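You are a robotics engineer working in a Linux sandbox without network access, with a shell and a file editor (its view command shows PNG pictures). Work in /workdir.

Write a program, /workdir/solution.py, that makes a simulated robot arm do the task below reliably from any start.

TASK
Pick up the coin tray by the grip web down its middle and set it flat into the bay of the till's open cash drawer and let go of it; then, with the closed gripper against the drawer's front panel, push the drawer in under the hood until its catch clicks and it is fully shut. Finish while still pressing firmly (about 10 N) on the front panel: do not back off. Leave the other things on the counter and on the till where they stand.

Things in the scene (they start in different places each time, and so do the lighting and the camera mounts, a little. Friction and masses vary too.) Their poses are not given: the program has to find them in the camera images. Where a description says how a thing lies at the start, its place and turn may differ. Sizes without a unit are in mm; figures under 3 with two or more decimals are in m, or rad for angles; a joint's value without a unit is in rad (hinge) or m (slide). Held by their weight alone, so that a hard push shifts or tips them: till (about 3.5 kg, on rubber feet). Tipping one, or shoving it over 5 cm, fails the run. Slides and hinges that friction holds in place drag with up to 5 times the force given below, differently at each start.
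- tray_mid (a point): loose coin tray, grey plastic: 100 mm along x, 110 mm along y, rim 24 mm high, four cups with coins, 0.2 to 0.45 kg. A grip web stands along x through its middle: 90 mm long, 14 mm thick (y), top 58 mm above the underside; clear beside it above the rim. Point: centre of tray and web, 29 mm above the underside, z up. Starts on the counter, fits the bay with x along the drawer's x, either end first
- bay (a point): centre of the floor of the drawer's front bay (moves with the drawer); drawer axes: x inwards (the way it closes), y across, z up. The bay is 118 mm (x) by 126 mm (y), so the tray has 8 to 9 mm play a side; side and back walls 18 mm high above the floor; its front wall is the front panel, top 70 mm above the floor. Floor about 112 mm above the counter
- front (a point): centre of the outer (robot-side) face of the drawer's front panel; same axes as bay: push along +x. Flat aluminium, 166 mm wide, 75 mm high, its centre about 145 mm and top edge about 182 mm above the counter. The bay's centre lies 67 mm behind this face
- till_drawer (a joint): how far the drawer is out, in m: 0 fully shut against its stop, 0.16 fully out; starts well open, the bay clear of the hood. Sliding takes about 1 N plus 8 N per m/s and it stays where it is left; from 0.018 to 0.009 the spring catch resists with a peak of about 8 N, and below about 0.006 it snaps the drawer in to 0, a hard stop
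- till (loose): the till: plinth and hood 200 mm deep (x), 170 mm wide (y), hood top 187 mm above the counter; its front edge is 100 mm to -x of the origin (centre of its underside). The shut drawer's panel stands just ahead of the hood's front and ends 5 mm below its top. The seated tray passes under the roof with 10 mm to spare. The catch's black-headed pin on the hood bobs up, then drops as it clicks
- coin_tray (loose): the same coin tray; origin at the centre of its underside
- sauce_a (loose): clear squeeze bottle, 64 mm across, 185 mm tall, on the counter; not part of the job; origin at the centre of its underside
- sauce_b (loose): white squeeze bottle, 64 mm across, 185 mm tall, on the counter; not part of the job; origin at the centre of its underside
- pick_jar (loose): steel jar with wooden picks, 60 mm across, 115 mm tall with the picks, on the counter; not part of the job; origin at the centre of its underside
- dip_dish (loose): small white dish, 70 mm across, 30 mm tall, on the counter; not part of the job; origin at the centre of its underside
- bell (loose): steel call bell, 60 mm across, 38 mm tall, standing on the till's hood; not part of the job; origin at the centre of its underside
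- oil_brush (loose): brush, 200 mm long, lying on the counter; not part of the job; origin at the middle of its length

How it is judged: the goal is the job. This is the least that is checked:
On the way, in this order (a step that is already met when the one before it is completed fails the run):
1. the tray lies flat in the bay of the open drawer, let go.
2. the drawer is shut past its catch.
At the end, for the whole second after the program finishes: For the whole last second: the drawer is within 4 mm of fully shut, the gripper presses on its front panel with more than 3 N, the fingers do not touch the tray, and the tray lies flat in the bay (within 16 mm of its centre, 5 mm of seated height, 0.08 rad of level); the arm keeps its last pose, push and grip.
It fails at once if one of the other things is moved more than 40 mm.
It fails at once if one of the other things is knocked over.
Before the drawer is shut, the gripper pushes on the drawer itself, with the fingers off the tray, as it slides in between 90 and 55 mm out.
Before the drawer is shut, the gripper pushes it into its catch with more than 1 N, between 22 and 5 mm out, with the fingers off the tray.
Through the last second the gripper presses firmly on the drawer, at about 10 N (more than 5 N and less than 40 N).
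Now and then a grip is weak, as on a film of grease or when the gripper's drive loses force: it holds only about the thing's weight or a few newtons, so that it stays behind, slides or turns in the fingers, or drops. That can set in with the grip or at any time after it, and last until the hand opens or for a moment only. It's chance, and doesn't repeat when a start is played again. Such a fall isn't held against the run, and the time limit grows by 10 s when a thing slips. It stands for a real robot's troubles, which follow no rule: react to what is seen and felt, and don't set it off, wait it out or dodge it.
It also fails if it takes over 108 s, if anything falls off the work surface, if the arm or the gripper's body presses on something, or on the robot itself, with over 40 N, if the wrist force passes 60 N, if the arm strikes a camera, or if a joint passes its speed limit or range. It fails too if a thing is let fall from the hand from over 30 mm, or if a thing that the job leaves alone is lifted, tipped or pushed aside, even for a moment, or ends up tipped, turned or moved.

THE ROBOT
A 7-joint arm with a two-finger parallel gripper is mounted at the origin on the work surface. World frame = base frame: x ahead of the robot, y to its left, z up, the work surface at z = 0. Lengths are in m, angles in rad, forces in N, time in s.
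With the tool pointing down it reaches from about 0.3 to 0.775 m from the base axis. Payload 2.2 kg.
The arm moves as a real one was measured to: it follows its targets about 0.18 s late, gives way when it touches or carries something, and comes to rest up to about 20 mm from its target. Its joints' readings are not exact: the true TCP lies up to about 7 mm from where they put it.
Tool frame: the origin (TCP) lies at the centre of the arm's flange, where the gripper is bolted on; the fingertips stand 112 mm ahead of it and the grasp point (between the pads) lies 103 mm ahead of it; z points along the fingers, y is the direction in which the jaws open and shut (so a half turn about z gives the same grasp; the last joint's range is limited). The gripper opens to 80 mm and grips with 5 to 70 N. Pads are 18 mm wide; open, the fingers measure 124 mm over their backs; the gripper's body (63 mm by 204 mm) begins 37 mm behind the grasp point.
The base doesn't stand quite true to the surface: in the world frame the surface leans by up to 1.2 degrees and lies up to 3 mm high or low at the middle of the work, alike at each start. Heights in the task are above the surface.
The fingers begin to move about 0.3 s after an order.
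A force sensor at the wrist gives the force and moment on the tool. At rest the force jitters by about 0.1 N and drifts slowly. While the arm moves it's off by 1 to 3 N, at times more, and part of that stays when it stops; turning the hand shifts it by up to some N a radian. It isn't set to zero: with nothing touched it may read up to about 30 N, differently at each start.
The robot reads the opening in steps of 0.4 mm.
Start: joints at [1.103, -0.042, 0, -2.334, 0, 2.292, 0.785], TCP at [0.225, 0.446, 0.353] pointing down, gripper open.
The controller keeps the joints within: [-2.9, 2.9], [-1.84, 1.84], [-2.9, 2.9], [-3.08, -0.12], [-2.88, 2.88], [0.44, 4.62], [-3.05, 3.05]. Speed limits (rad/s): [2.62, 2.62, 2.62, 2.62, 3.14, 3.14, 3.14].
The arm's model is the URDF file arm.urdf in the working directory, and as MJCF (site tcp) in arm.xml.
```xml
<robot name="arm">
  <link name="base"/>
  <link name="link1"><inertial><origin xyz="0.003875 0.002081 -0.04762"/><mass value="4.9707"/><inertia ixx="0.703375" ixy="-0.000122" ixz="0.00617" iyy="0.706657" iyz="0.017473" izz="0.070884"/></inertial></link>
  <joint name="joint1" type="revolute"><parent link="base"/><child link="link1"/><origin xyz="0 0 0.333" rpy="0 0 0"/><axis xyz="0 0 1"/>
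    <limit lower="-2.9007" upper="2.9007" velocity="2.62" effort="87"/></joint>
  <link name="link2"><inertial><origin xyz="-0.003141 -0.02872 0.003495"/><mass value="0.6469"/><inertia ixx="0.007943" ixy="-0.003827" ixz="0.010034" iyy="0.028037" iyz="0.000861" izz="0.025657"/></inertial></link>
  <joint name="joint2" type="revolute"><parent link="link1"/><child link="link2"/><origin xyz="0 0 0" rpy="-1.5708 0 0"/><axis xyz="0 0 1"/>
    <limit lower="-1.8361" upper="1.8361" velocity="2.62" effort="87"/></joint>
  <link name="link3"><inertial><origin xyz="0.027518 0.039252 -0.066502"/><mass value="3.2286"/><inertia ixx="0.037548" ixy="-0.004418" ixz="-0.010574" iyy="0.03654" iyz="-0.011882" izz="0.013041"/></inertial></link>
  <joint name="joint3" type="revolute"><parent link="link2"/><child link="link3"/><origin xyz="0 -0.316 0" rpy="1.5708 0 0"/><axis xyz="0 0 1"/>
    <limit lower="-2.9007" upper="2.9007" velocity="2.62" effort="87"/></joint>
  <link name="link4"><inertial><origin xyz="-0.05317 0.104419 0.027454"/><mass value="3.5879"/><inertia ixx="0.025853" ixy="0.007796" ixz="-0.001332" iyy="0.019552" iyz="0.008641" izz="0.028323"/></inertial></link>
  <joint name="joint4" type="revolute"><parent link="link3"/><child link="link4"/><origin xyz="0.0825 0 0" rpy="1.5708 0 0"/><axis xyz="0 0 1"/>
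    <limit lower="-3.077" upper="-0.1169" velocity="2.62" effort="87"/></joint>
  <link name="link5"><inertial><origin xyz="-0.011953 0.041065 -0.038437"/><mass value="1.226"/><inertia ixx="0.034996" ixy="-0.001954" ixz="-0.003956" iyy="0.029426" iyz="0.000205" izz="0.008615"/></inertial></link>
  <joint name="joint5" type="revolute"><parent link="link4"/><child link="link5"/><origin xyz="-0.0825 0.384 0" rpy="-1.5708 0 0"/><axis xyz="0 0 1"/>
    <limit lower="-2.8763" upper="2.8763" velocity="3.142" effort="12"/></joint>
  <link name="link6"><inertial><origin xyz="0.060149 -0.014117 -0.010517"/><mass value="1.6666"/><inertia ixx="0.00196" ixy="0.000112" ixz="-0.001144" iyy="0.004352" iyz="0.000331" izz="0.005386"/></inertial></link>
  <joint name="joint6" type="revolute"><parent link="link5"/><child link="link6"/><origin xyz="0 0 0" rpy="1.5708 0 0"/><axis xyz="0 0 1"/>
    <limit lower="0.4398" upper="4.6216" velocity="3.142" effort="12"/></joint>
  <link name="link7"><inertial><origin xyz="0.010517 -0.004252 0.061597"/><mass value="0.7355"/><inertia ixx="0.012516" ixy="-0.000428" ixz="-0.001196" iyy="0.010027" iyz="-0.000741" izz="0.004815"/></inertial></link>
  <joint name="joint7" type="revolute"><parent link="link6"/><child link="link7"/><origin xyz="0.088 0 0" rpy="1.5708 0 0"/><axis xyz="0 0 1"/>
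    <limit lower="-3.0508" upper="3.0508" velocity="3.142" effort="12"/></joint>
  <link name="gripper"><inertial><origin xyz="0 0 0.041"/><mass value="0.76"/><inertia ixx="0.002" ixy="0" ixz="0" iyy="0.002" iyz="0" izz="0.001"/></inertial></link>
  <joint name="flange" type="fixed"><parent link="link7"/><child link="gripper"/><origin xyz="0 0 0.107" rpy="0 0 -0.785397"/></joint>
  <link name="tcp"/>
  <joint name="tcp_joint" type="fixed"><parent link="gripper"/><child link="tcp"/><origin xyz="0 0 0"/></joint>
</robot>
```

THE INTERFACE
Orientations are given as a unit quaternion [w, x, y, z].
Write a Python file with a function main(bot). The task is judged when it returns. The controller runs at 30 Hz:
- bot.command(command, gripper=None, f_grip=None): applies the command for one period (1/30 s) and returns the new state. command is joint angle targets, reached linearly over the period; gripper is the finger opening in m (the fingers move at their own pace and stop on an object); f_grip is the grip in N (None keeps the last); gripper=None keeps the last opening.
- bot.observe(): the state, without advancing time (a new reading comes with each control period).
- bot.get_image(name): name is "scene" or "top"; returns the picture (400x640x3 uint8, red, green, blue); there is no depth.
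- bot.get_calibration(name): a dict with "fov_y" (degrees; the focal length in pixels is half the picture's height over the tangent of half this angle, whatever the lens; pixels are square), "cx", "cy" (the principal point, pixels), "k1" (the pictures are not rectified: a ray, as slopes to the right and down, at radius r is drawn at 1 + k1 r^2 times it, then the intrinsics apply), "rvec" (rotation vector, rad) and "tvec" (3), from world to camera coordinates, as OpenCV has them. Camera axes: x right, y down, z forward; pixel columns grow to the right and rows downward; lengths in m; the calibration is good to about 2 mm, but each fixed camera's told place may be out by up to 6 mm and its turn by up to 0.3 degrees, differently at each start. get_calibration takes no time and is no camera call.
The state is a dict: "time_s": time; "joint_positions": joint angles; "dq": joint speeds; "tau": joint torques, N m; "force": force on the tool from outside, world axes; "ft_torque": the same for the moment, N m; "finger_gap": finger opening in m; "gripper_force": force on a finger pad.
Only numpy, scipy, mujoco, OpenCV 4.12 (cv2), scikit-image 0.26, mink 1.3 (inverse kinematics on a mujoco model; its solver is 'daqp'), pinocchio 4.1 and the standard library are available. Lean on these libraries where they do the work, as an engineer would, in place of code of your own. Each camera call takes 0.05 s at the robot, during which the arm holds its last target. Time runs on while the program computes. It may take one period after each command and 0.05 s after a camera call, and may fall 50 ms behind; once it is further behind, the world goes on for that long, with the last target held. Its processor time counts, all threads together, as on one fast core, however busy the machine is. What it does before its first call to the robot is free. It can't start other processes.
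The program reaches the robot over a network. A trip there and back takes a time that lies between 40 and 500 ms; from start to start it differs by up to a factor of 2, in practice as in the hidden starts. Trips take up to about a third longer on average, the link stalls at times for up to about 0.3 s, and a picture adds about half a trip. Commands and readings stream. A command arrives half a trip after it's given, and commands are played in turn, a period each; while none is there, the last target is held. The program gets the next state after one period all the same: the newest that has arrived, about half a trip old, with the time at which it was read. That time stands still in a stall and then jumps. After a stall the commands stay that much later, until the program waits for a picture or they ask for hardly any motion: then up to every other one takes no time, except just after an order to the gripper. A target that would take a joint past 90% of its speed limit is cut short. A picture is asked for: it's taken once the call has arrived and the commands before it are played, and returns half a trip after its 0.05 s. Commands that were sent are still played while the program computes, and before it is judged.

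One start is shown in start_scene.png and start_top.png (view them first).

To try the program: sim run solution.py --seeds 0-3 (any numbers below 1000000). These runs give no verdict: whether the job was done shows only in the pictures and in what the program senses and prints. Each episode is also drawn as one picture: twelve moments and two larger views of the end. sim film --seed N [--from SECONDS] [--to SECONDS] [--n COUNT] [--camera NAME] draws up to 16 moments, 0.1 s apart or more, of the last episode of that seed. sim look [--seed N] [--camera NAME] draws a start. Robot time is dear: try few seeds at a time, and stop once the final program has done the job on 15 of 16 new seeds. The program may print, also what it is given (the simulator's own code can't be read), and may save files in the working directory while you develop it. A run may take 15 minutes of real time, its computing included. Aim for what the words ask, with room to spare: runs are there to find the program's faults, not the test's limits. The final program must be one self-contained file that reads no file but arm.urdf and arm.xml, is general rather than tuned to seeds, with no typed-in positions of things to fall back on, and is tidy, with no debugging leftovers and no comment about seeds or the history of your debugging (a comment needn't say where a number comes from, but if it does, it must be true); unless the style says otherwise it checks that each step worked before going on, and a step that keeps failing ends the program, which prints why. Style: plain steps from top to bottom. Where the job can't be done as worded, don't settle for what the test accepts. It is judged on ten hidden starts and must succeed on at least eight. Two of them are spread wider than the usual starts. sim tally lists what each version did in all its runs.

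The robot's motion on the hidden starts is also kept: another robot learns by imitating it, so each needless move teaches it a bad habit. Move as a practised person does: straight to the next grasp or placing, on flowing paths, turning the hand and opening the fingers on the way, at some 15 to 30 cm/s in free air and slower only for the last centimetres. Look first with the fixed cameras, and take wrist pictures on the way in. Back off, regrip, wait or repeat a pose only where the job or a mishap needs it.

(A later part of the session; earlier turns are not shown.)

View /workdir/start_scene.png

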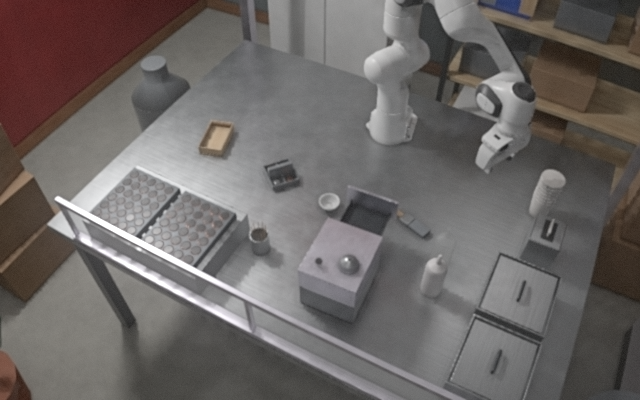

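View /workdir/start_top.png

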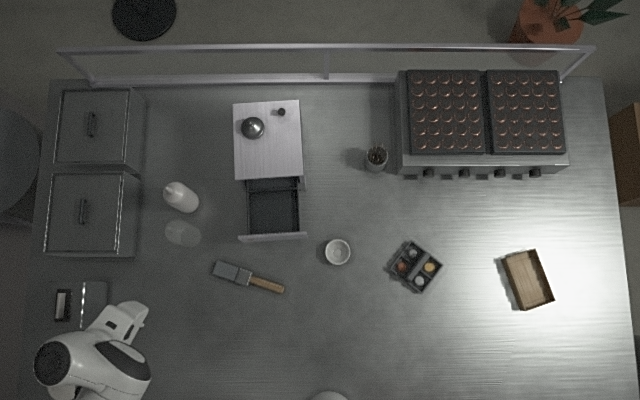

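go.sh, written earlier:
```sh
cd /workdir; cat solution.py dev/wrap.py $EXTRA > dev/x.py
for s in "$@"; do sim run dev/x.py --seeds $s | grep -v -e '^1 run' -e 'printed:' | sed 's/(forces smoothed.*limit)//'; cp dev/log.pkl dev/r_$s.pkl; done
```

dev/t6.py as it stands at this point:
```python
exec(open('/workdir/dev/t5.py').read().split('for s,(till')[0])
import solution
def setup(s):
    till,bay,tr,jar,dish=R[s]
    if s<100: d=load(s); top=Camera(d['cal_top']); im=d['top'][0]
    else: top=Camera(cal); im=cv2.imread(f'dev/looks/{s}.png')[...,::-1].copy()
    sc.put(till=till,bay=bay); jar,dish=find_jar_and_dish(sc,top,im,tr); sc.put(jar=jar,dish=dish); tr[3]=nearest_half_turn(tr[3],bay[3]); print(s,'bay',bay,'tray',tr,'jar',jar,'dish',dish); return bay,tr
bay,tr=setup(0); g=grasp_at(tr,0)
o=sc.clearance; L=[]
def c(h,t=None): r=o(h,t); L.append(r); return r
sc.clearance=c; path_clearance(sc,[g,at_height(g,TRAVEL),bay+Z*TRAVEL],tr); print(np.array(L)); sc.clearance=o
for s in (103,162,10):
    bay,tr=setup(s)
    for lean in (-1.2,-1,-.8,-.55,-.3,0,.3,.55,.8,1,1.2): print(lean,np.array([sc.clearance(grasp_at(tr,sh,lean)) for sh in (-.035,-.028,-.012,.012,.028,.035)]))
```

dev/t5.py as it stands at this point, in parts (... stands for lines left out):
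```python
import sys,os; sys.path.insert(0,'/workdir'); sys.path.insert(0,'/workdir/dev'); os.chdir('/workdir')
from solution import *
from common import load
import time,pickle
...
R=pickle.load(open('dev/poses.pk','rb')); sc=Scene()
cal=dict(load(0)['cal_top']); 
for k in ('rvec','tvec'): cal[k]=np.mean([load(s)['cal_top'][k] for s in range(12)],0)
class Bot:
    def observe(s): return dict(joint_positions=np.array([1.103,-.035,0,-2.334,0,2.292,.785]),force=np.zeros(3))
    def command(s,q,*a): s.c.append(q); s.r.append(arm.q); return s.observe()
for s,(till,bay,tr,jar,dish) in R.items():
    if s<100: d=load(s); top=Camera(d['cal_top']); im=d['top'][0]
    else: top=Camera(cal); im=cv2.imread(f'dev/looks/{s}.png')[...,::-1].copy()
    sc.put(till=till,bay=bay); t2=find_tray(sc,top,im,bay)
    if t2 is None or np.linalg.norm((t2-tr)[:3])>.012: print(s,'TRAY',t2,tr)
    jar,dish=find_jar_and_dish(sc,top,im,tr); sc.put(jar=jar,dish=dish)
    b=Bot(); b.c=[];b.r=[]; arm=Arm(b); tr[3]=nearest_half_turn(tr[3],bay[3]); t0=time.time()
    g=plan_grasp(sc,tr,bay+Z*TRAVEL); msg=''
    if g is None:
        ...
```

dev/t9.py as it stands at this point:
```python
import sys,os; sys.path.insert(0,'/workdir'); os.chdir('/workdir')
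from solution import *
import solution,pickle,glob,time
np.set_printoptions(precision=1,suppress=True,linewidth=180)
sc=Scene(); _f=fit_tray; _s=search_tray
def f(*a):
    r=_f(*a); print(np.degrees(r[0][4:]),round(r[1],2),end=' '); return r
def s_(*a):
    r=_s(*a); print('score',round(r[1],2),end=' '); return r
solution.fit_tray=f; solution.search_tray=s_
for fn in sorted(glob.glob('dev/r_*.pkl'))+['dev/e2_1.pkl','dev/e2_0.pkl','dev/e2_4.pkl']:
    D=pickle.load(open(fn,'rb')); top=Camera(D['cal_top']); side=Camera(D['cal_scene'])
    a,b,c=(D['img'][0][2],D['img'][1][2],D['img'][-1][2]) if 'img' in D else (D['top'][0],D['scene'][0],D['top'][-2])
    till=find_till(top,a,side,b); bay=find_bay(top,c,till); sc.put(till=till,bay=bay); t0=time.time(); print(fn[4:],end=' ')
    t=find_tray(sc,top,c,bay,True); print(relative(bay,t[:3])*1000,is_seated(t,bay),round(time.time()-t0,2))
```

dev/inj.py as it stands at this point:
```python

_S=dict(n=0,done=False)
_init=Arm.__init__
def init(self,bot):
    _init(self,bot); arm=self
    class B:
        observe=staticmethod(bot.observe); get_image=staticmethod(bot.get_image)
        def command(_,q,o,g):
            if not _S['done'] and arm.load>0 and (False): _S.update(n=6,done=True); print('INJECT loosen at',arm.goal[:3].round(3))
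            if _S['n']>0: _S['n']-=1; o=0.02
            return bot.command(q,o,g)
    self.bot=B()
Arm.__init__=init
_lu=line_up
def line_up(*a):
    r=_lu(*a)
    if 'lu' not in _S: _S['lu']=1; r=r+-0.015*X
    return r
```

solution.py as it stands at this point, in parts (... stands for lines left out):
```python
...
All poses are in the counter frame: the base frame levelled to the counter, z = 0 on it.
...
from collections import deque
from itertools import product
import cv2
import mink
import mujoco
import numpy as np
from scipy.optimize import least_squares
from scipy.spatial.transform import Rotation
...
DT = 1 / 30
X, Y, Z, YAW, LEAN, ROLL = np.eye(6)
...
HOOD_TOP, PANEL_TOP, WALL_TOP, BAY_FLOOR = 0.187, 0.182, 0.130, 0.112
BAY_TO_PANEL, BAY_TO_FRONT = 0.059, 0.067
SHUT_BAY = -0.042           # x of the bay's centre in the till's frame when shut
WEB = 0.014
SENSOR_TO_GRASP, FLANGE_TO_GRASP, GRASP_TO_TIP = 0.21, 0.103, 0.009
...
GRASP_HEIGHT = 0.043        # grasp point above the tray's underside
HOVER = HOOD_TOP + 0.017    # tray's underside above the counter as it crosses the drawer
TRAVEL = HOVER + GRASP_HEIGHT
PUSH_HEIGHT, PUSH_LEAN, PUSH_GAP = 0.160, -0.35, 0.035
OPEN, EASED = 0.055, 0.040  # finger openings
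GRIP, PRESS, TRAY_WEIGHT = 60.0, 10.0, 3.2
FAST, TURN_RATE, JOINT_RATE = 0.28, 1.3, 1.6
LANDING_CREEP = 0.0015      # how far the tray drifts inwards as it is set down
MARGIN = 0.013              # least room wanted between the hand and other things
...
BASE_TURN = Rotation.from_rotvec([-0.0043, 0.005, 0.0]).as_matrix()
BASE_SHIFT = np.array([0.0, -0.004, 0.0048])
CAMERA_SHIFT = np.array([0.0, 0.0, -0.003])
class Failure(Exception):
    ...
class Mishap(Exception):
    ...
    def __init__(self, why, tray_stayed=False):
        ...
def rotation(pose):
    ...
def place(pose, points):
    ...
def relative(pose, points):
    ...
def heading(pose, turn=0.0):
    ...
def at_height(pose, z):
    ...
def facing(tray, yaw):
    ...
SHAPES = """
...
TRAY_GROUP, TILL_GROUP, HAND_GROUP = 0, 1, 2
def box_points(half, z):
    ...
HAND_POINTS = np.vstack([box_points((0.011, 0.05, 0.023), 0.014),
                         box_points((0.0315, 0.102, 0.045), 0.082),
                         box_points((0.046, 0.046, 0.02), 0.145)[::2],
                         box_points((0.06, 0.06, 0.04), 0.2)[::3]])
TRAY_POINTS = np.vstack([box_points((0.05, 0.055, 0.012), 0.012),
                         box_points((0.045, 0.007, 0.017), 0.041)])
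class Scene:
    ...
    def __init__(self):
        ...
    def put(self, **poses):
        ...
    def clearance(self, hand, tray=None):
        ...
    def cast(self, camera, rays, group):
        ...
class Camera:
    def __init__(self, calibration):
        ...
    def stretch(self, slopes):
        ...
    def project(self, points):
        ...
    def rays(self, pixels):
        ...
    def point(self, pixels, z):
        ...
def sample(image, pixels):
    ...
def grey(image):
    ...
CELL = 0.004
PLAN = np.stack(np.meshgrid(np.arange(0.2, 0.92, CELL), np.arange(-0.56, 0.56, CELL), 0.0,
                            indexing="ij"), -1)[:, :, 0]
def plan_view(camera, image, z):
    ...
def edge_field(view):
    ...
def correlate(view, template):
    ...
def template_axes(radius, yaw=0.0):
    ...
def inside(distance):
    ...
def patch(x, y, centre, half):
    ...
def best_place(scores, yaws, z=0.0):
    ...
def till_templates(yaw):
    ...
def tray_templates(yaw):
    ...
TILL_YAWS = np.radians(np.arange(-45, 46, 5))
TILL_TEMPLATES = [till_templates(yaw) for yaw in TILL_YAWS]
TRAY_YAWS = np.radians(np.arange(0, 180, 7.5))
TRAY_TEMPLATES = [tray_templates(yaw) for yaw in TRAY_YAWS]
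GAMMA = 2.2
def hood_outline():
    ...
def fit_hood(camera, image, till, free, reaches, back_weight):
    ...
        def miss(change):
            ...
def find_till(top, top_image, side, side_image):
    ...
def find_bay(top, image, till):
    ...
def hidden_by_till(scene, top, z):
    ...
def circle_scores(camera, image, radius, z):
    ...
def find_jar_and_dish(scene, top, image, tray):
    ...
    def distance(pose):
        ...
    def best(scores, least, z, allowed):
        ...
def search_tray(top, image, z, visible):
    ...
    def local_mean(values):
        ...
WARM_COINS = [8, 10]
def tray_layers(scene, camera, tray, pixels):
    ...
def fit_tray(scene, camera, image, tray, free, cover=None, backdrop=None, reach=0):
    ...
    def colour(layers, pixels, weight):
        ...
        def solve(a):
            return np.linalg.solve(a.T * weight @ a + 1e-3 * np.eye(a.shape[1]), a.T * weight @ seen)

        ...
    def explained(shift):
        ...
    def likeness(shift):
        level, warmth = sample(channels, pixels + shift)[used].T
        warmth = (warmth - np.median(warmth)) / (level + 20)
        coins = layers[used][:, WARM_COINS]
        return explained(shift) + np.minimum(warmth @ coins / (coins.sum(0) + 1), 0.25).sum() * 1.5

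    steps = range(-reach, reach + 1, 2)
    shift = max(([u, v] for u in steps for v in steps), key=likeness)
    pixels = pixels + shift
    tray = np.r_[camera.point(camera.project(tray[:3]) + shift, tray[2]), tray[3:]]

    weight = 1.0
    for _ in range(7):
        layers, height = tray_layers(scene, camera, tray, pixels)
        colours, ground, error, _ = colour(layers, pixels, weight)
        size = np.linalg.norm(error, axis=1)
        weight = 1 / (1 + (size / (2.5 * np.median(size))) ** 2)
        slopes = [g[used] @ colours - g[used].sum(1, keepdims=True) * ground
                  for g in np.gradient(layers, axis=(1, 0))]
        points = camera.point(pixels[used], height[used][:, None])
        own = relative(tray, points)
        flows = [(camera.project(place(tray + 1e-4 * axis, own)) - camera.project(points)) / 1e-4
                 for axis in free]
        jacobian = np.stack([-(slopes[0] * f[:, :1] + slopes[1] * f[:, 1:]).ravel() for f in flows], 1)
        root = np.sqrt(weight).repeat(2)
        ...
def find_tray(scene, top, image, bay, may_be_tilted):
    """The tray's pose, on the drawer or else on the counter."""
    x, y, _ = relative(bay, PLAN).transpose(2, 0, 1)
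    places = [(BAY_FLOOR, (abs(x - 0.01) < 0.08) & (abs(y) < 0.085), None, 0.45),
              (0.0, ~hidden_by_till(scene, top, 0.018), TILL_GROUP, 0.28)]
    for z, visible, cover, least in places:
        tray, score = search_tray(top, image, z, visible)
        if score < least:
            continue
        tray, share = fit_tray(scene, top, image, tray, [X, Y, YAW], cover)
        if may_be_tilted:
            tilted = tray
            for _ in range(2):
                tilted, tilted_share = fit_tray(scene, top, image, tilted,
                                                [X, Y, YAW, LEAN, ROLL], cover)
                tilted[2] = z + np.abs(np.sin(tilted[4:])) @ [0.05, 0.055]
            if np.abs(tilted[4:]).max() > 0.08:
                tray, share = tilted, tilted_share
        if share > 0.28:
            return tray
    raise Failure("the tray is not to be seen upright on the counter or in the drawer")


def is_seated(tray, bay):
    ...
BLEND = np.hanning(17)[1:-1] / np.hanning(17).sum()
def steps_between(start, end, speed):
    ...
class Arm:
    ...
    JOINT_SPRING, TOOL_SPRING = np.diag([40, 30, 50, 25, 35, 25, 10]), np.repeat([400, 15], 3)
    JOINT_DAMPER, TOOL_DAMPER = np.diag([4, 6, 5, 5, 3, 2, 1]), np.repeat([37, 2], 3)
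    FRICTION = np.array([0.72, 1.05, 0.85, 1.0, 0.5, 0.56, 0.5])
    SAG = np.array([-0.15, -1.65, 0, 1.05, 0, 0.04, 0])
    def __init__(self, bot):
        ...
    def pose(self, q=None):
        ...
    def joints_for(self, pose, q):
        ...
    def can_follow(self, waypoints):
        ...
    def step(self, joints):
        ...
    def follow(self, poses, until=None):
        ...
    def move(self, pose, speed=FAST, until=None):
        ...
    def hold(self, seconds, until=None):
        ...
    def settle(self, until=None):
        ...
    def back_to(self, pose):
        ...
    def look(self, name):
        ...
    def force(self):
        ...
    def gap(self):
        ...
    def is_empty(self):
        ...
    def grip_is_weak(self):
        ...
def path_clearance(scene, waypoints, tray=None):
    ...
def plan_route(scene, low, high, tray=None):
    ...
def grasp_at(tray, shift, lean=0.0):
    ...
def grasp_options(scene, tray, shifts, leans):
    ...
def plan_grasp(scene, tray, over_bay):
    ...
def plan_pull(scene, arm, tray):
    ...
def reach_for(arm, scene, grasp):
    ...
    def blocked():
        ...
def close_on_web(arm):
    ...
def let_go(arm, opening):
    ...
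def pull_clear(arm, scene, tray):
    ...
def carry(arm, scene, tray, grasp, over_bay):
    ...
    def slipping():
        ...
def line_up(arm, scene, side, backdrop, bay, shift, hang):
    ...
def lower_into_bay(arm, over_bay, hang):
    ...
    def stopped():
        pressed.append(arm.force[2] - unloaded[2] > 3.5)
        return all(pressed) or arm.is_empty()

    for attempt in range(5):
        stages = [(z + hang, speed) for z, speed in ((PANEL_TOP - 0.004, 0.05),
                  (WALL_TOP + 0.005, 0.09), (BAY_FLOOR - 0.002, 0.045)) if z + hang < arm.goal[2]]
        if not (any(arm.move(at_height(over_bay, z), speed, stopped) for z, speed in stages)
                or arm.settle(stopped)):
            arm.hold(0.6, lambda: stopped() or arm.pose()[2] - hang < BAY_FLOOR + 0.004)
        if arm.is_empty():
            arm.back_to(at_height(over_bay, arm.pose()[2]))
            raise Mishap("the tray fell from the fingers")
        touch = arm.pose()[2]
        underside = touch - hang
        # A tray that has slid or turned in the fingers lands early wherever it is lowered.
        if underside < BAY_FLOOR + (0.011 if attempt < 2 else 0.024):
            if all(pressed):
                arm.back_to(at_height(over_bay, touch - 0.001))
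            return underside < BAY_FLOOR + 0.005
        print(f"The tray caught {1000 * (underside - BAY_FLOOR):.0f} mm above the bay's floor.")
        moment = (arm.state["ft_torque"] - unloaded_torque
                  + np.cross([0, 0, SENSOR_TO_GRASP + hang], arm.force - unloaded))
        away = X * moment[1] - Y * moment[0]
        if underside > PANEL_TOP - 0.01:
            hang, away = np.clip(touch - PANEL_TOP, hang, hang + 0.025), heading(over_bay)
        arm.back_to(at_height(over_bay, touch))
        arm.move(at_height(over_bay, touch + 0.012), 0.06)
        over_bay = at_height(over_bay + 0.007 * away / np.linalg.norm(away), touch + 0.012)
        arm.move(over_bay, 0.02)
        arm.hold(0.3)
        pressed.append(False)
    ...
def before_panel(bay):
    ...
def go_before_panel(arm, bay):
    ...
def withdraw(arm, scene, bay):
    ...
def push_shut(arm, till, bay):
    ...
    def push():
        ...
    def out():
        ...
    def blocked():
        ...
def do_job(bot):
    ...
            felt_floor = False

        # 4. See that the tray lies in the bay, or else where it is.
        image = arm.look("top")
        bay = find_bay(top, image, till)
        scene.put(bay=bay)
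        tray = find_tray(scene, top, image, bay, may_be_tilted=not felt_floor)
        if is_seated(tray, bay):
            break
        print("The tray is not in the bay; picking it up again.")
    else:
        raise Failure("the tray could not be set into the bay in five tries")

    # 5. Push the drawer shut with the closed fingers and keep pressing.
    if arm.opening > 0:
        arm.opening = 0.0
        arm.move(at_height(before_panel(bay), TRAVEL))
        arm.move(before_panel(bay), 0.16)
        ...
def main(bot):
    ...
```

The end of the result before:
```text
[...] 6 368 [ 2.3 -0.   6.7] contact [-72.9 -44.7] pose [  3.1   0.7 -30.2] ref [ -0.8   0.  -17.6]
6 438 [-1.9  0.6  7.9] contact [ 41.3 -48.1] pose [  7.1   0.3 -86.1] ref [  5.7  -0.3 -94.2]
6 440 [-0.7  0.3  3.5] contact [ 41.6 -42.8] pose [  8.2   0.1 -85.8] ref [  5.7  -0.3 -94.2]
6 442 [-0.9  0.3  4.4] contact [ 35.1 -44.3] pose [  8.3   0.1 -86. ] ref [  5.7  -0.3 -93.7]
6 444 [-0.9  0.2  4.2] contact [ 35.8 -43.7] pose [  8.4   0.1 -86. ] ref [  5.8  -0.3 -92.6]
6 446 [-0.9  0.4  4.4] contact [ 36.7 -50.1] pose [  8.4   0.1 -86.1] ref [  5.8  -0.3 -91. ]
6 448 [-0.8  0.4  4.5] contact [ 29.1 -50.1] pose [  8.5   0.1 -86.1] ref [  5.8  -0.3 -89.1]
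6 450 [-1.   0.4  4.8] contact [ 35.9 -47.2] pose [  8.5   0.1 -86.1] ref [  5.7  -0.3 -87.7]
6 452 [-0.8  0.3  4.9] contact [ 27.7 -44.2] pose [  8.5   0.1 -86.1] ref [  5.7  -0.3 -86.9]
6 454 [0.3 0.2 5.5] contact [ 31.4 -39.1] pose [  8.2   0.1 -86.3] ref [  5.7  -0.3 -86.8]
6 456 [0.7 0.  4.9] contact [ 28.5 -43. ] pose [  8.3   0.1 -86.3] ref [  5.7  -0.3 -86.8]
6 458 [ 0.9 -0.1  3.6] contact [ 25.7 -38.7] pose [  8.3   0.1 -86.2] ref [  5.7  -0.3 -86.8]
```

```bash
cd /workdir; python - <<'E'
s=open('solution.py').read()
def rep(a,b):
    global s
    assert s.count(a)==1,(a,s.count(a)); s=s.replace(a,b)
def between(a,b,new):
    global s
    i=s.index(a); j=s.index(b,i); s=s[:i]+new+s[j:]
between('        moment = (arm.state["ft_torque"]','        pressed.append(False)','''        arm.back_to(at_height(over_bay, touch + 0.012))
        arm.hold(0.2)
        # The readings lag, so they still show the contact; the moment tells on which side it is.
        moment = (arm.state["ft_torque"] - unloaded_torque
                  + np.cross([0, 0, SENSOR_TO_GRASP + hang], arm.force - unloaded))
        away = max((heading(over_bay, turn) for turn in np.arange(4) * np.pi / 2),
                   key=lambda step: step @ (X * moment[1] - Y * moment[0]))
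        if underside > PANEL_TOP - 0.01:
            hang, away = np.clip(touch - PANEL_TOP, hang, hang + 0.025), heading(over_bay)
        over_bay = over_bay + 0.01 * away
        arm.hold(0.2)
        arm.move(at_height(over_bay, touch + 0.012), 0.03)
        arm.hold(0.2)
''')
rep("max() > 0.08:","max() > 0.1:")
rep('''        if is_seated(tray, bay):
            break
''','''        if is_seated(tray, bay):
            x, y, _ = 1000 * relative(bay, tray[:3])
            print(f"The tray lies in the bay, {x:.0f} and {y:.0f} mm from its centre.")
            break
''')
open('solution.py','w').write(s)
E
sed -n '1,125p' solution.py; echo ......; sed -n '/^# -* planning/,$p' solution.py; awk 'length>100{print FILENAME": "FNR": "length}' solution.py
```

```text
"""Set the coin tray into the till's drawer, then push the drawer shut.

All poses are in the counter frame: the base frame levelled to the counter, z = 0 on it.
A pose is [x, y, z, yaw, lean, roll]: turns about z, then its own y, then its own x.
The hand's pose is that of its grasp point, the tray's that of its underside's centre.
The job itself is do_job(), at the end of the file.
"""
from collections import deque
from itertools import product

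import cv2
import mink
import mujoco
import numpy as np
from scipy.optimize import least_squares
from scipy.spatial.transform import Rotation

cv2.setNumThreads(1)

DT = 1 / 30
X, Y, Z, YAW, LEAN, ROLL = np.eye(6)

# Sizes, m.
HOOD_TOP, PANEL_TOP, WALL_TOP, BAY_FLOOR = 0.187, 0.182, 0.130, 0.112
BAY_TO_PANEL, BAY_TO_FRONT = 0.059, 0.067
SHUT_BAY = -0.042           # x of the bay's centre in the till's frame when shut
WEB = 0.014
SENSOR_TO_GRASP, FLANGE_TO_GRASP, GRASP_TO_TIP = 0.21, 0.103, 0.009

# How the job is done.
GRASP_HEIGHT = 0.043        # grasp point above the tray's underside
HOVER = HOOD_TOP + 0.017    # tray's underside above the counter as it crosses the drawer
TRAVEL = HOVER + GRASP_HEIGHT
PUSH_HEIGHT, PUSH_LEAN, PUSH_GAP = 0.160, -0.35, 0.035
OPEN, EASED = 0.055, 0.040  # finger openings
GRIP, PRESS, TRAY_WEIGHT = 60.0, 10.0, 3.2
FAST, TURN_RATE, JOINT_RATE = 0.28, 1.3, 1.6
LANDING_CREEP = 0.0015      # how far the tray drifts inwards as it is set down
MARGIN = 0.013              # least room wanted between the hand and other things

# The counter frame as the joint readings see it, and its origin as the cameras do.
BASE_TURN = Rotation.from_rotvec([-0.0043, 0.005, 0.0]).as_matrix()
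BASE_SHIFT = np.array([0.0, -0.004, 0.0048])
CAMERA_SHIFT = np.array([0.0, 0.0, -0.003])


class Failure(Exception):
    """The job cannot go on."""


class Mishap(Exception):
    """The tray is not in the hand as it should be; it has to be picked up again."""

    def __init__(self, why, tray_stayed=False):
        super().__init__(why)
        self.tray_stayed = tray_stayed


def rotation(pose):
    return Rotation.from_euler("ZYX", pose[3:])


def place(pose, points):
    """Points given in a pose's own frame, in the counter frame."""
    return np.asarray(points) @ rotation(pose).as_matrix().T + pose[:3]


def relative(pose, points):
    """Points given in the counter frame, in a pose's own frame."""
    return (points - pose[:3]) @ rotation(pose).as_matrix()


def heading(pose, turn=0.0):
    """The level unit step along a pose's x axis, or at an angle to it."""
    return X * np.cos(pose[3] + turn) + Y * np.sin(pose[3] + turn)


def at_height(pose, z):
    return pose + Z * (z - pose[2])


def facing(tray, yaw):
    """The tray's pose, told with that end first which points nearest to this yaw."""
    half_turns = round((tray[3] - yaw) / np.pi)
    return np.r_[tray[:3], tray[3] - half_turns * np.pi, tray[4:] * (-1) ** half_turns]


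# ---------------------------------------------------------------- a model of the scene

# Group 4 only takes up room; the other groups are what the cameras see.
SHAPES = """
<mujoco><worldbody>
  <body name="till" mocap="true">
    <geom type="box" size=".1 .085 .0935" pos="0 0 .0935" group="1"/>
    <geom name="bell_and_pin" type="box" size=".07 .085 .02" pos=".03 0 .207" group="4"/>
  </body>
  <body name="bay" mocap="true">
    <geom type="box" size=".11 .067 .0035" pos=".051 0 .1085" group="1"/>
    <geom type="box" size=".11 .002 .009" pos=".051 .065 .121" group="1"/>
    <geom type="box" size=".11 .002 .009" pos=".051 -.065 .121" group="1"/>
    <geom type="box" size=".004 .083 .0375" pos="-.063 0 .1445" group="1"/>
  </body>
  <body name="jar" mocap="true"><geom type="cylinder" size=".031 .0575" pos="0 0 .0575" group="4"/></body>
  <body name="dish" mocap="true"><geom type="cylinder" size=".035 .015" pos="0 0 .015" group="4"/></body>
  <body name="hand" mocap="true">
    <geom name="fingers" type="box" size=".008 .02 .023" pos="0 0 .016" group="2"/>
    <geom name="gripper" type="box" size=".018 .1 .033" pos="0 0 .074" group="2"/>
  </body>
  <body name="tray" mocap="true">
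    <geom name="web" type="box" size=".045 .007 .029" pos="0 0 .029"/>
    <geom name="floor" type="box" size=".049 .054 .002" pos="0 0 .002"/>
    <geom type="box" size=".0015 .055 .012" pos=".0485 0 .012"/>
    <geom type="box" size=".0015 .055 .012" pos="-.0485 0 .012"/>
    <geom type="box" size=".05 .0015 .012" pos="0 .0535 .012"/>
    <geom type="box" size=".05 .0015 .012" pos="0 -.0535 .012"/>
    <geom type="box" size=".0015 .054 .011" pos="0 0 .011"/>
    <geom type="cylinder" size=".012 .006" pos=".024 .03 .008"/>
    <geom type="cylinder" size=".012 .006" pos="-.024 .03 .008"/>
    <geom type="cylinder" size=".012 .006" pos="-.024 -.03 .008"/>
    <geom type="cylinder" size=".012 .006" pos=".024 -.03 .008"/>
  </body>
</worldbody></mujoco>"""
TRAY_GROUP, TILL_GROUP, HAND_GROUP = 0, 1, 2


......
# ---------------------------------------------------------------- planning

def path_clearance(scene, waypoints, tray=None):
    """Least clearance along the rounded path; a tray is carried on from the first waypoint."""
    poses = np.vstack([waypoints[0]] * len(BLEND)
                      + [steps_between(a, b, FAST) for a, b in zip(waypoints, waypoints[1:])]
                      + [waypoints[-1]] * len(BLEND))
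    poses = np.lib.stride_tricks.sliding_window_view(poses, len(BLEND), axis=0)[::3] @ BLEND
    if tray is None:
        return min(scene.clearance(pose) for pose in poses)
    offset = relative(waypoints[0], tray[:3])
    return min(scene.clearance(pose, np.r_[place(pose, offset), (tray + pose - waypoints[0])[3:]])
               for pose in poses)


def plan_route(scene, low, high, tray=None):
    """Waypoints from a grasp up to a pose at travel height, as direct as the room allows."""
    distance = np.linalg.norm((high - low)[:2]) + 1e-6
    back = np.r_[rotation(low).as_matrix()[:, 2], 0, 0, 0]
    headroom = max(high[2] - low[2], 0) / back[2]
    routes = []
    for rise, run in ((0.08, 0.14), (0.12, 0.09), (0.16, 0.04)):
        aloft = at_height(low + (high - low) * min(run / distance, 1), high[2])
        routes.append([low, low + back * min(rise, headroom), aloft, high])
    drawn_back = low + back * min(0.1, headroom)
    routes.append([low, drawn_back, at_height(drawn_back, high[2]), high])
    asides = [heading(low, turn) * 0.05 for turn in np.radians(np.arange(0, 360, 45))]
    for aside in sorted(asides, key=lambda aside: -aside @ (high - low)):
        lifted = low + Z * 0.04
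        routes.append([low, lifted, lifted + aside, at_height(low + aside, high[2]), high])
    wanted = min(0.025, scene.clearance(low, tray) - 0.003)
    scored = []
    for route in routes:
        # The last stretch with the tray crosses the drawer, by design with little room.
        room = path_clearance(scene, route, tray)
        if room >= (wanted if tray is None else min(wanted, MARGIN)):
            return route, room
        scored.append((route, room))
    return max(scored, key=lambda item: item[1])


def grasp_at(tray, shift, lean=0.0):
    return np.r_[place(tray, [shift, 0, GRASP_HEIGHT]), tray[3:]] + LEAN * lean


def grasp_options(scene, tray, shifts, leans):
    """Grasps as (room, hand's pose, tray's pose once gripped), the roomiest and plainest first.

    The hand may be swivelled a little against the web: the closing jaws turn the tray with them.
    """
    options = []
    for shift, lean, swivel in product(shifts, leans, (0, 0.2, -0.2, 0.4, -0.4)):
        grasp = grasp_at(tray, shift, lean) + YAW * swivel
        gripped = tray + YAW * swivel + (heading(tray) - heading(grasp)) * shift
        room = scene.clearance(grasp, gripped if swivel else None)
        merit = min(room, 0.02) - 0.1 * abs(shift) - 0.004 * abs(lean) - 0.015 * abs(swivel)
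        options.append((merit, room, grasp, gripped))
        if merit == 0.02:
            break
    return [option[1:] for option in sorted(options, key=lambda option: -option[0])]


def plan_grasp(scene, tray, over_bay):
    """An upright grasp from which the tray can be carried off and the gripped tray, or None."""
    options = grasp_options(scene, tray, (0, 0.012, -0.012, 0.024, -0.024), [0])
    for room, grasp, gripped in options[:2]:
        if tray[2] > 0.1 or (room >= MARGIN and plan_route(scene, grasp, over_bay, gripped)[1] > 0.008):
            return grasp, gripped
    return None


def plan_pull(scene, arm, tray):
    """For a tray too close to the drawer or the jar: a leaning grasp and a pull into the open."""
    options = grasp_options(scene, tray, (0.012, -0.012, 0.03, -0.03),
                            (0.3, -0.3, 0.55, -0.55, 0.8, -0.8, 1.0, -1.0))
    for _, grasp, gripped in options[:12]:
        room = min(scene.clearance(grasp, gripped) - 0.003, MARGIN)
        route, route_room = plan_route(scene, grasp, at_height(arm.goal, TRAVEL))
        if room < 0.002 or route_room < room or not arm.can_follow(route[::-1]):
            continue
        for length, turn in product((0.05, 0.08, 0.11, 0.14), np.radians(np.arange(0, 360, 30))):
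            pull = heading(tray, turn) * length
            there = gripped + pull
            if (0.35 < np.linalg.norm(there[:2]) < 0.6
                    and all(scene.clearance(grasp_at(there + Z * z, 0), there + Z * z) > 0.02
                            for z in (0, 0.06, 0.12))
                    and path_clearance(scene, [grasp, grasp + pull], gripped) >= room
                    and arm.can_follow(route[::-1] + [grasp + pull])):
                return grasp, gripped, pull
    raise Failure("the hand has no room to reach the tray's web")


# ---------------------------------------------------------------- the steps of the job

def reach_for(arm, scene, grasp):
    """Bring the open fingers down on either side of the web."""
    arm.opening = OPEN
    if np.linalg.norm((arm.goal - grasp)[:2]) > 0.035:
        route = plan_route(scene, grasp, at_height(arm.goal, max(arm.goal[2], TRAVEL)))[0]
        for waypoint in route[:0:-1]:
            arm.move(waypoint)
    left = np.linalg.norm((arm.goal - grasp)[:3])
    if left > 0.035:
        arm.move(grasp + (arm.goal - grasp) * 0.03 / left, 0.2)
    unloaded = arm.force[2]

    def blocked():
        return arm.force[2] - unloaded > 8

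    if arm.move(grasp, 0.08, blocked) or arm.hold(0.2, blocked):
        arm.back_to(arm.pose() + Z * 0.03)
        raise Mishap("the hand met something on its way down to the web")


def close_on_web(arm):
    arm.opening = 0.0
    arm.hold(2.0, lambda: arm.gap < WEB + 0.002)
    arm.hold(0.3, lambda: not arm.grip_is_weak())
    if abs(arm.gap - WEB) > 0.003:
        raise Mishap("the fingers did not close on the web")
    if arm.grip_is_weak():
        raise Mishap("the grip is weak", tray_stayed=True)


def let_go(arm, opening):
    arm.opening, arm.load = opening, 0.0
    if not arm.hold(2.0, lambda: arm.gap > WEB + 0.003):
        raise Failure("the fingers do not open")


def pull_clear(arm, scene, tray):
    """Slide the tray into the open. Returns where it then is, with the fingers still astride."""
    grasp, tray, pull = plan_pull(scene, arm, tray)
    reach_for(arm, scene, grasp)
    close_on_web(arm)
    arm.load = TRAY_WEIGHT
    if (arm.move(grasp + pull / 2 + Z * 0.005, 0.12, arm.is_empty)
            or arm.move(grasp + pull, 0.12, arm.is_empty) or arm.hold(0.3, arm.is_empty)):
        raise Mishap("the tray slipped while being pulled clear")
    let_go(arm, OPEN)
    return tray + pull


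def carry(arm, scene, tray, grasp, over_bay):
    """Lift the gripped tray and bring it over the bay."""
    route = plan_route(scene, grasp, over_bay, tray)[0]
    arm.load = TRAY_WEIGHT

    def slipping():
        return arm.is_empty() or (arm.grip_is_weak() and arm.pose()[2] < grasp[2] + 0.04)

    if not (any(arm.move(waypoint, until=slipping) for waypoint in route[1:])
            or arm.settle(slipping)):
        return
    if arm.pose()[2] > grasp[2] + 0.04:
        raise Mishap("the tray fell from the fingers")
    arm.settle()
    if not arm.is_empty():
        arm.move(route[1], until=arm.is_empty)
        arm.move(grasp, 0.1, arm.is_empty)
        arm.settle(arm.is_empty)
    raise Mishap("the tray slipped as it was lifted", tray_stayed=True)


def line_up(arm, scene, side, backdrop, bay, shift, hang):
    """Look at the tray in the hand. Returns the hand's pose that centres it over the bay."""
    image = arm.look("scene")
    hand = arm.pose()
    scene.put(hand=hand)
    expected = hand - heading(hand) * shift - Z * hang
    seen, share = fit_tray(scene, side, image, expected, [X, Y], HAND_GROUP, backdrop, reach=8)
    if arm.is_empty():
        raise Mishap("the tray fell from the fingers")
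    if share < 0.2 or np.linalg.norm(seen - expected) > 0.035:
        print("The tray is hard to make out over the bay; going by feel.")
        seen = expected
    return arm.goal + (hand - arm.goal + bay - seen) * (X + Y) - heading(bay) * LANDING_CREEP


def lower_into_bay(arm, over_bay, hang):
    """Set the tray on the bay's floor. If an edge catches, lift and shift away from it.

    Returns whether the tray came to rest at the height of the floor.
    """
    arm.move(over_bay - Z * 0.004, 0.05)
    unloaded, unloaded_torque = arm.force, arm.state["ft_torque"]

    pressed = deque([False], 3)

    def stopped():
        pressed.append(arm.force[2] - unloaded[2] > 3.5)
        return all(pressed) or arm.is_empty()

    for attempt in range(5):
        stages = [(z + hang, speed) for z, speed in ((PANEL_TOP - 0.004, 0.05),
                  (WALL_TOP + 0.005, 0.09), (BAY_FLOOR - 0.002, 0.045)) if z + hang < arm.goal[2]]
        if not (any(arm.move(at_height(over_bay, z), speed, stopped) for z, speed in stages)
                or arm.settle(stopped)):
            arm.hold(0.6, lambda: stopped() or arm.pose()[2] - hang < BAY_FLOOR + 0.004)
        if arm.is_empty():
            arm.back_to(at_height(over_bay, arm.pose()[2]))
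            raise Mishap("the tray fell from the fingers")
        touch = arm.pose()[2]
        underside = touch - hang
        # A tray that has slid or turned in the fingers lands early wherever it is lowered.
        if underside < BAY_FLOOR + (0.011 if attempt < 2 else 0.024):
            if all(pressed):
                arm.back_to(at_height(over_bay, touch - 0.001))
            return underside < BAY_FLOOR + 0.005
        print(f"The tray caught {1000 * (underside - BAY_FLOOR):.0f} mm above the bay's floor.")
        arm.back_to(at_height(over_bay, touch + 0.012))
        arm.hold(0.2)
        # The readings lag, so they still show the contact; the moment tells on which side it is.
        moment = (arm.state["ft_torque"] - unloaded_torque
                  + np.cross([0, 0, SENSOR_TO_GRASP + hang], arm.force - unloaded))
        away = max((heading(over_bay, turn) for turn in np.arange(4) * np.pi / 2),
                   key=lambda step: step @ (X * moment[1] - Y * moment[0]))
        if underside > PANEL_TOP - 0.01:
            hang, away = np.clip(touch - PANEL_TOP, hang, hang + 0.025), heading(over_bay)
        over_bay = over_bay + 0.01 * away
        arm.hold(0.2)
        arm.move(at_height(over_bay, touch + 0.012), 0.03)
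        arm.hold(0.2)
        pressed.append(False)
    raise Failure("the tray keeps catching on the edge of the bay")


def before_panel(bay):
    return bay - heading(bay) * (BAY_TO_FRONT + PUSH_GAP) + Z * PUSH_HEIGHT + LEAN * PUSH_LEAN


def go_before_panel(arm, bay):
    """Up out of the bay, over the panel and down in front of it, closing the fingers on the way."""
    end = before_panel(bay)
    crossing = PANEL_TOP + GRASP_TO_TIP + 0.03
    arm.move(at_height(arm.goal, crossing), 0.2)
    above = at_height(end, crossing) - LEAN * PUSH_LEAN * 0.3
    arm.move((arm.goal + above) / 2, 0.22)
    arm.opening = 0.0
    arm.move(above, 0.22)
    arm.move(end, 0.16)
    arm.settle()


def withdraw(arm, scene, bay):
    """After a mishap: take the open hand up and to where the top camera sees past it."""
    arm.opening, arm.load = OPEN, 0.0
    arm.hold(1.5, lambda: arm.gap > OPEN - 0.02)
    end = bay - heading(bay) * 0.1 + Y * 0.12 + Z * TRAVEL
    for waypoint in plan_route(scene, arm.goal, end)[0][1:]:
        arm.move(waypoint)
    arm.settle()


def push_shut(arm, till, bay):
    """Push the drawer in through its catch and end pressing on the panel."""
    inwards = heading(bay)
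    shut = before_panel(till + inwards * SHUT_BAY) + inwards * (PUSH_GAP - GRASP_TO_TIP)
    unloaded = arm.force

    def push():
        return (unloaded - arm.force) @ inwards[:3]

    def out():
        return (shut - arm.pose()) @ inwards

    drag = deque([0.0], 12)

    def blocked():
        drag.append(push())
        return push() > 16

    if arm.move(shut - inwards * 0.032, 0.11, blocked):
        arm.back_to(arm.pose())
        raise Failure("the drawer is blocked")

    # The catch shows as a rise above the sliding drag; past it the hand runs on to the stop.
    resisting, catch_at = deque([False], 3), None
    for _ in range(round(8 / DT)):
        if out() > 0.04:
            drag.append(push())
        resisting.append(out() < 0.04 and push() > np.median(drag) + 3.5)
        if catch_at is None and all(resisting):
            catch_at = out()
        if catch_at is not None and catch_at - out() > 0.008 and out() < 0.018:
            break
        if push() > 22:
            arm.back_to(arm.pose())
            raise Failure("the drawer does not pass its catch")
        speed = 0.035 if (shut - arm.goal) @ inwards > -0.008 else 0.008
        arm.follow([arm.goal + inwards * speed * DT])
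    else:
        raise Failure("the catch did not click")

    steady = 0.0
    for _ in range(round(8 / DT)):
        lack = PRESS - push()
        steady = steady + DT if -2.5 < lack < 1.5 else 0.0
        if steady > 0.5:
            print(f"The drawer is shut; pressing on it with {push():.1f} N.")
            return
        if steady:
            arm.hold(DT)
        else:
            arm.follow([arm.goal + inwards * np.clip(lack, -6, 6) * 0.002 * DT])
    raise Failure(f"the press on the panel does not settle ({push():.1f} N)")


def do_job(bot):
    scene, arm = Scene(), Arm(bot)

    # 1. Find the till, its drawer, the tray and what stands near it.
    top, side = Camera(bot.get_calibration("top")), Camera(bot.get_calibration("scene"))
    image, backdrop = arm.look("top"), arm.look("scene")
    till = find_till(top, image, side, backdrop)
    bay = find_bay(top, image, till)
    scene.put(till=till, bay=bay)
    tray = find_tray(scene, top, image, bay, may_be_tilted=False)
    jar, dish = find_jar_and_dish(scene, top, image, tray)
    scene.put(jar=jar, dish=dish)

    for _ in range(5):
        try:
            # 2. Grip the web, first pulling the tray clear if the hand has no room above it.
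            tray = facing(tray, bay[3])
            plan = plan_grasp(scene, tray, bay + Z * TRAVEL)
            if plan is None:
                tray = pull_clear(arm, scene, tray)
                plan = grasp_at(tray, 0), tray
            grasp, tray = plan
            reach_for(arm, scene, grasp)
            close_on_web(arm)

            # 3. Carry it over the bay, look at how it hangs, set it down and let go.
            shift, _, hang = relative(tray, arm.pose()[:3])
            carry(arm, scene, tray, grasp, bay + heading(bay) * shift + Z * (HOVER + hang))
            over_bay = line_up(arm, scene, side, backdrop, bay, shift, hang)
            felt_floor = lower_into_bay(arm, over_bay, hang)
            let_go(arm, EASED)
            go_before_panel(arm, bay)
        except Mishap as mishap:
            print(f"Mishap: {mishap}.")
            if mishap.tray_stayed:
                arm.opening, arm.load = OPEN, 0.0
                arm.hold(1.5, lambda: arm.gap > OPEN - 0.01)
                continue
            withdraw(arm, scene, bay)
            felt_floor = False

        # 4. See that the tray lies in the bay, or else where it is.
        image = arm.look("top")
        bay = find_bay(top, image, till)
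        scene.put(bay=bay)
        tray = find_tray(scene, top, image, bay, may_be_tilted=not felt_floor)
        if is_seated(tray, bay):
            x, y, _ = 1000 * relative(bay, tray[:3])
            print(f"The tray lies in the bay, {x:.0f} and {y:.0f} mm from its centre.")
            break
        print("The tray is not in the bay; picking it up again.")
    else:
        raise Failure("the tray could not be set into the bay in five tries")

    # 5. Push the drawer shut with the closed fingers and keep pressing.
    if arm.opening > 0:
        arm.opening = 0.0
        arm.move(at_height(before_panel(bay), TRAVEL))
        arm.move(before_panel(bay), 0.16)
        arm.settle()
        arm.hold(0.4)
    push_shut(arm, till, bay)


def main(bot):
    try:
        do_job(bot)
    except Failure as why:
        print(f"Stopped: {why}.")
solution.py: 103: 106
solution.py: 104: 105
solution.py: 462: 101
solution.py: 495: 103
solution.py: 734: 104
```

```bash
cd /workdir; cat > dev/t11.py <<'E'
exec(open('/workdir/dev/t5.py').read().split('for s,(till')[0])
import solution
D=pickle.load(open('dev/e2_4.pkl','rb')); L=D['log']; k=next(i for i,l in enumerate(L) if l['finger_gap']<.009); print('rise at loss',[round(L[j]['pose'][2]-L[k-25]['pose'][2],3) for j in (k-1,k)])
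d=load(1); top=Camera(d['cal_top']); side=Camera(d['cal_scene']); find_till(top,d['top'][0],side,d['scene'][0])
for z in (.06,.07,.08,.09,.1): print(z,top.point(np.array([340+228/4-.4,40+487/4-.4]),z),side.point(np.array([80+668/4-.4,140+305/4-.4]),z))
A=[]; _b=best_place; keep={}
def bp(S,y,z=0.): keep['S']=S; return _b(S,y,z)
solution.best_place=bp
for s,v in R.items():
    till,bay,tr=[np.r_[p,0] for p in v[:3]]
    if s<100: d=load(s); top=Camera(d['cal_top']); im=d['top'][0]
    else: top=Camera(cal); im=cv2.imread(f'dev/looks/{s}.png')[...,::-1].copy()
    sc.put(till=till,bay=bay); x,y,_=relative(bay,PLAN).transpose(2,0,1)
    t,qb=search_tray(top,im,BAY_FLOOR,(abs(x-.01)<.08)&(abs(y)<.085))
    t,q=search_tray(top,im,0,~hidden_by_till(sc,top,.018)); e=fit_tray(sc,top,im,t,[X,Y,YAW],TILL_GROUP)[1]
    S=keep['S']*(np.linalg.norm(PLAN[...,:2]-t[:2],axis=-1)>.02); t2,q2=_b(S,TRAY_YAWS); e2=fit_tray(sc,top,im,t2,[X,Y,YAW],TILL_GROUP)[1]
    A.append([s,qb,q,q2,e,e2,np.linalg.norm((t2-t)[:2])])
A=np.array(A); print(A.min(0),A.max(0)); print(A[np.argsort(A[:,2]-A[:,3])[:6]]); print(A[np.argsort(A[:,4]-A[:,5])[:4]])
E
OMP_NUM_THREADS=1 python dev/t11.py
```

```text
rise at loss [np.float64(0.029), np.float64(0.037)]
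0.06 [ 0.672 -0.202  0.06 ] [ 0.642 -0.216  0.06 ]
0.07 [ 0.67  -0.201  0.07 ] [ 0.648 -0.211  0.07 ]
0.08 [ 0.667 -0.199  0.08 ] [ 0.654 -0.206  0.08 ]
0.09 [ 0.665 -0.197  0.09 ] [ 0.66  -0.201  0.09 ]
0.1 [ 0.662 -0.195  0.1  ] [ 0.666 -0.196  0.1  ]
[0.    0.211 0.386 0.22  0.432 0.043 0.02 ] [179.      0.365   0.957   0.427   0.716   0.379   0.544]
[[103.      0.327   0.425   0.332   0.638   0.168   0.331]
 [171.      0.297   0.386   0.22    0.544   0.043   0.494]
 [104.      0.27    0.666   0.427   0.65    0.168   0.076]
 [145.      0.311   0.608   0.316   0.642   0.061   0.339]
 [137.      0.238   0.62    0.326   0.441   0.296   0.544]
 [172.      0.265   0.606   0.297   0.608   0.247   0.041]]
[[137.      0.238   0.62    0.326   0.441   0.296   0.544]
 [168.      0.309   0.795   0.365   0.542   0.337   0.04 ]
 [151.      0.241   0.69    0.325   0.494   0.284   0.037]
 [160.      0.279   0.882   0.361   0.535   0.325   0.08 ]]
```

```bash
cd /workdir; python - <<'E'
s=open('solution.py').read()
def rep(a,b):
    global s
    assert s.count(a)==1,(a,s.count(a)); s=s.replace(a,b)
def between(a,b,new):
    global s
    i=s.index(a); j=s.index(b,i); s=s[:i]+new+s[j:]
rep("= 0.160, -0.35, 0.035","= 0.165, -0.3, 0.035")
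rep("FAST, TURN_RATE, JOINT_RATE = 0.28, 1.3, 1.6","FAST, TURN_RATE, JOINT_RATE = 0.28, 1.3, 1.6    # m/s, rad/s, rad/s")
rep("GRIP, PRESS, TRAY_WEIGHT = 60.0, 10.0, 3.2","GRIP, PRESS, TRAY_WEIGHT = 60.0, 10.0, 3.2      # N")
for n,g in (("jar",'".031 .0575" pos="0 0 .0575"'),("dish",'".035 .015" pos="0 0 .015"')):
    rep(f'<body name="{n}" mocap="true"><geom type="cylinder" size={g} group="4"/></body>',f'<body name="{n}" mocap="true">\n    <geom type="cylinder" size={g} group="4"/>\n  </body>')
rep('<geom name="floor" type','<geom type')
rep("None, 0.45),","None, 0.45, 0.15),"); rep("TILL_GROUP, 0.28)]","TILL_GROUP, 0.28, 0.25)]")
rep("cover, least in places","cover, least_score, least_share in places"); rep("if score < least:","if score < least_score:"); rep("if share > 0.28:","if share > least_share:")
rep('''        if tray[2] > 0.1 or (room >= MARGIN and plan_route(scene, grasp, over_bay, gripped)[1] > 0.008):
''','''        if on_drawer or (room >= MARGIN and plan_route(scene, grasp, over_bay, gripped)[1] > 0.008):
''')
rep('''-0.024), [0])
''','''-0.024), [0])
    on_drawer = tray[2] >= BAY_FLOOR
''')
rep('''        arm.back_to(arm.pose() + Z * 0.03)
        raise Mishap("the hand met something on its way down to the web")
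''','''        short = arm.pose()[2] - grasp[2]
        if short > 0.017:
            arm.back_to(at_height(grasp, grasp[2] + short + 0.02))
            raise Mishap("the hand met something on its way down to the web")
        # Stopped a little short, the pads still reach the web.
        arm.back_to(at_height(grasp, grasp[2] + short))
''')
between("    def slipping():","def line_up",'''    lifted = 0.0

    def lost():
        nonlocal lifted
        if not arm.is_empty():
            lifted = arm.pose()[2] - grasp[2]
        return arm.is_empty()

    def slipping():
        return lost() or (arm.grip_is_weak() and lifted < 0.045)

    if not (any(arm.move(waypoint, until=slipping) for waypoint in route[1:])
            or arm.settle(slipping)):
        return
    if not lost():
        # The grip went weak at the start of the lift: put the tray back before it falls.
        way_back = [route[1], grasp] if arm.goal[2] > route[1][2] else [grasp]
        if not (any(arm.move(waypoint, 0.2, lost) for waypoint in way_back) or arm.settle(lost)):
            raise Mishap("the grip went weak", tray_stayed=True)
    if lifted < 0.045:
        arm.settle()
        raise Mishap("the tray stayed behind", tray_stayed=True)
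    raise Mishap("the tray fell from the fingers")


''')
rep("    arm.load = TRAY_WEIGHT\n\n    lifted = 0.0","    arm.load, lifted = TRAY_WEIGHT, 0.0")
rep('''arm.state["ft_torque"]

    pressed''','''arm.state["ft_torque"]
    pressed''')
rep('''        stages = [(z + hang, speed) for z, speed in ((PANEL_TOP - 0.004, 0.05),
                  (WALL_TOP + 0.005, 0.09), (BAY_FLOOR - 0.002, 0.045)) if z + hang < arm.goal[2]]
''','''        stages = [(z + hang, speed) for z, speed in DESCENT if z + hang < arm.goal[2]]
''')
rep("def lower_into_bay(","""# Heights of the tray's underside and the speeds down to them: slow where an edge could catch.
DESCENT = (PANEL_TOP - 0.004, 0.05), (WALL_TOP + 0.005, 0.09), (BAY_FLOOR - 0.002, 0.045)


def lower_into_bay(""")
rep('''            return np.linalg.solve(a.T * weight @ a + 1e-3 * np.eye(a.shape[1]), a.T * weight @ seen)
''','''            weighted = a.T * weight
            return np.linalg.solve(weighted @ a + 1e-3 * np.eye(a.shape[1]), weighted @ seen)
''')
rep('''        jacobian = np.stack([-(slopes[0] * f[:, :1] + slopes[1] * f[:, 1:]).ravel() for f in flows], 1)
''','''        jacobian = -np.stack([(slopes[0] * flow[:, :1] + slopes[1] * flow[:, 1:]).ravel()
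                              for flow in flows], 1)
''')
rep("    if arm.opening > 0:\n","    if arm.opening > 0:     # the hand is still where it withdrew to after a mishap\n")
open('solution.py','w').write(s)
E
awk 'length>100{print FILENAME": "FNR": "length}' solution.py
mk(){ cat > dev/inj.py <<E

_S=dict(n=0,done=False)
_init=Arm.__init__
def init(self,bot):
    _init(self,bot); arm=self
    class B:
        observe=staticmethod(bot.observe); get_image=staticmethod(bot.get_image)
        def command(_,q,o,g):
            if not _S['done'] and arm.load>0 and ($1): _S.update(n=6,done=True); print('INJECT loosen at',arm.goal[:3].round(3))
            if _S['n']>0: _S['n']-=1; o=0.02
            return bot.command(q,o,g)
    self.bot=B()
Arm.__init__=init
_lu=line_up
def line_up(*a):
    r=_lu(*a)
    if 'lu' not in _S: _S['lu']=1; r=r+$2
    return r
E
EXTRA=dev/inj.py bash dev/go.sh $3; }
mk "False" "0.014*Y" 160
mk "'lu' in _S and arm.goal[2]<0.19" "-0.02*Y" 128
mk "True" "-0.015*X" 118
bash dev/go.sh 171 4
```

```text
seed 160: ran (22.98 s, 0.82 s of it while the program computed)
  peaks : {'wrist_N': 12.52, 'joint_speed': 0.35}
    cams differ [5.9 3. ] 0.74
    tray [47.2, -573.1, 0.0, -89.7, -0.0, -0.0] 0.58
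    hover: expected [-0.1, 1.4, 202.8, 0.3, -0.1, -0.2] seen [-13.6, -4.4, 202.8, 0.3, -0.1, -0.2] 0.53
    The tray caught 18 mm above the bay's floor.
    drawer moved 2.0
    tray [-1.7, 4.5, 112.0, -1.2, 0.0, 0.0] 0.58
    The tray lies in the bay, -2 and 5 mm from its centre.
    The drawer is shut; pressing on it with 9.8 N.
    end out -7.8
seed 160 drawn, picture: /workdir/pics/film_38_160.png
seed 128: ran (21.19 s, 0.68 s of it while the program computed)
  peaks : {'wrist_N': 11.86, 'joint_speed': 0.5}
    cams differ [-0.7  1.2] 1.0
    tray [46.9, -334.6, 0.0, 84.6, 0.0, 0.0] 0.65
    hover: expected [-0.7, 1.9, 202.3, 0.0, 0.2, 0.1] seen [-5.3, 3.6, 202.3, 0.0, 0.2, 0.1] 0.55
    INJECT loosen at [0.474 0.175 0.189]
    The tray caught 28 mm above the bay's floor.
    The tray caught 26 mm above the bay's floor.
    The tray caught 25 mm above the bay's floor.
    The tray caught 26 mm above the bay's floor.
    The tray caught 25 mm above the bay's floor.
    Stopped: the tray keeps catching on the edge of the bay.
seed 128 drawn, picture: /workdir/pics/film_39_128.png
seed 118: ran (35.68 s, 1.32 s of it while the program computed)
  peaks : {'wrist_N': 12.03, 'joint_speed': 0.3}
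    cams differ [-2.2 -5.2] 1.0
    tray [141.8, -628.0, 0.0, 42.6, 0.0, 0.0] 0.55
    INJECT loosen at [ 0.541 -0.329  0.052]
    Mishap: the tray fell from the fingers.
    drawer moved -0.5
    tray [141.7, -628.9, 0.0, 44.2, 0.0, 0.0] 0.58
    The tray is not in the bay; picking it up again.
    hover: expected [-0.3, 1.7, 201.9, -0.0, 0.2, 0.1] seen [-0.7, -4.0, 201.9, -0.0, 0.2, 0.1] 0.34
    The tray caught 69 mm above the bay's floor.
    drawer moved 4.5
    tray [-9.2, 0.4, 112.0, -0.8, -0.0, -0.0] 0.38
    The tray lies in the bay, -9 and 0 mm from its centre.
    The drawer is shut; pressing on it with 10.6 N.
    end out -4.4
seed 118 drawn, picture: /workdir/pics/film_40_118.png
seed 171: ran (19.76 s, 0.86 s of it while the program computed)
  peaks : {'wrist_N': 13.04, 'joint_speed': 0.34}
    cams differ [-1.4 -0.5] 1.0
    tray [-84.9, -497.9, 0.0, 8.4, 0.0, 0.0] 0.51
    hover: expected [0.4, 1.7, 204.8, 0.0, -0.0, 0.2] seen [-6.8, -0.5, 204.8, 0.0, -0.0, 0.2] 0.51
    drawer moved 0.0
    tray [3.6, 0.5, 112.0, -1.3, -0.0, -0.0] 0.49
    The tray lies in the bay, 4 and 0 mm from its centre.
    The drawer is shut; pressing on it with 9.7 N.
    end out -5.0
seed 171 drawn, picture: /workdir/pics/film_41_171.png
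seed 4: ran (20.38 s, 0.87 s of it while the program computed)
  peaks : {'wrist_N': 12.26, 'joint_speed': 0.34}
    cams differ [-7.4 -1.8] 1.0
    tray [-35.3, -287.0, 0.0, -74.7, -0.0, -0.0] 0.62
    hover: expected [0.6, 1.1, 204.9, 0.3, -0.1, 0.0] seen [-12.1, -2.2, 204.9, 0.3, -0.1, 0.0] 0.6
    drawer moved 0.5
    tray [1.9, 0.1, 112.0, -1.4, -0.0, -0.0] 0.5
    The tray lies in the bay, 2 and 0 mm from its centre.
    The drawer is shut; pressing on it with 9.8 N.
    end out -9.3
seed 4 drawn, picture: /workdir/pics/film_42_4.png
```

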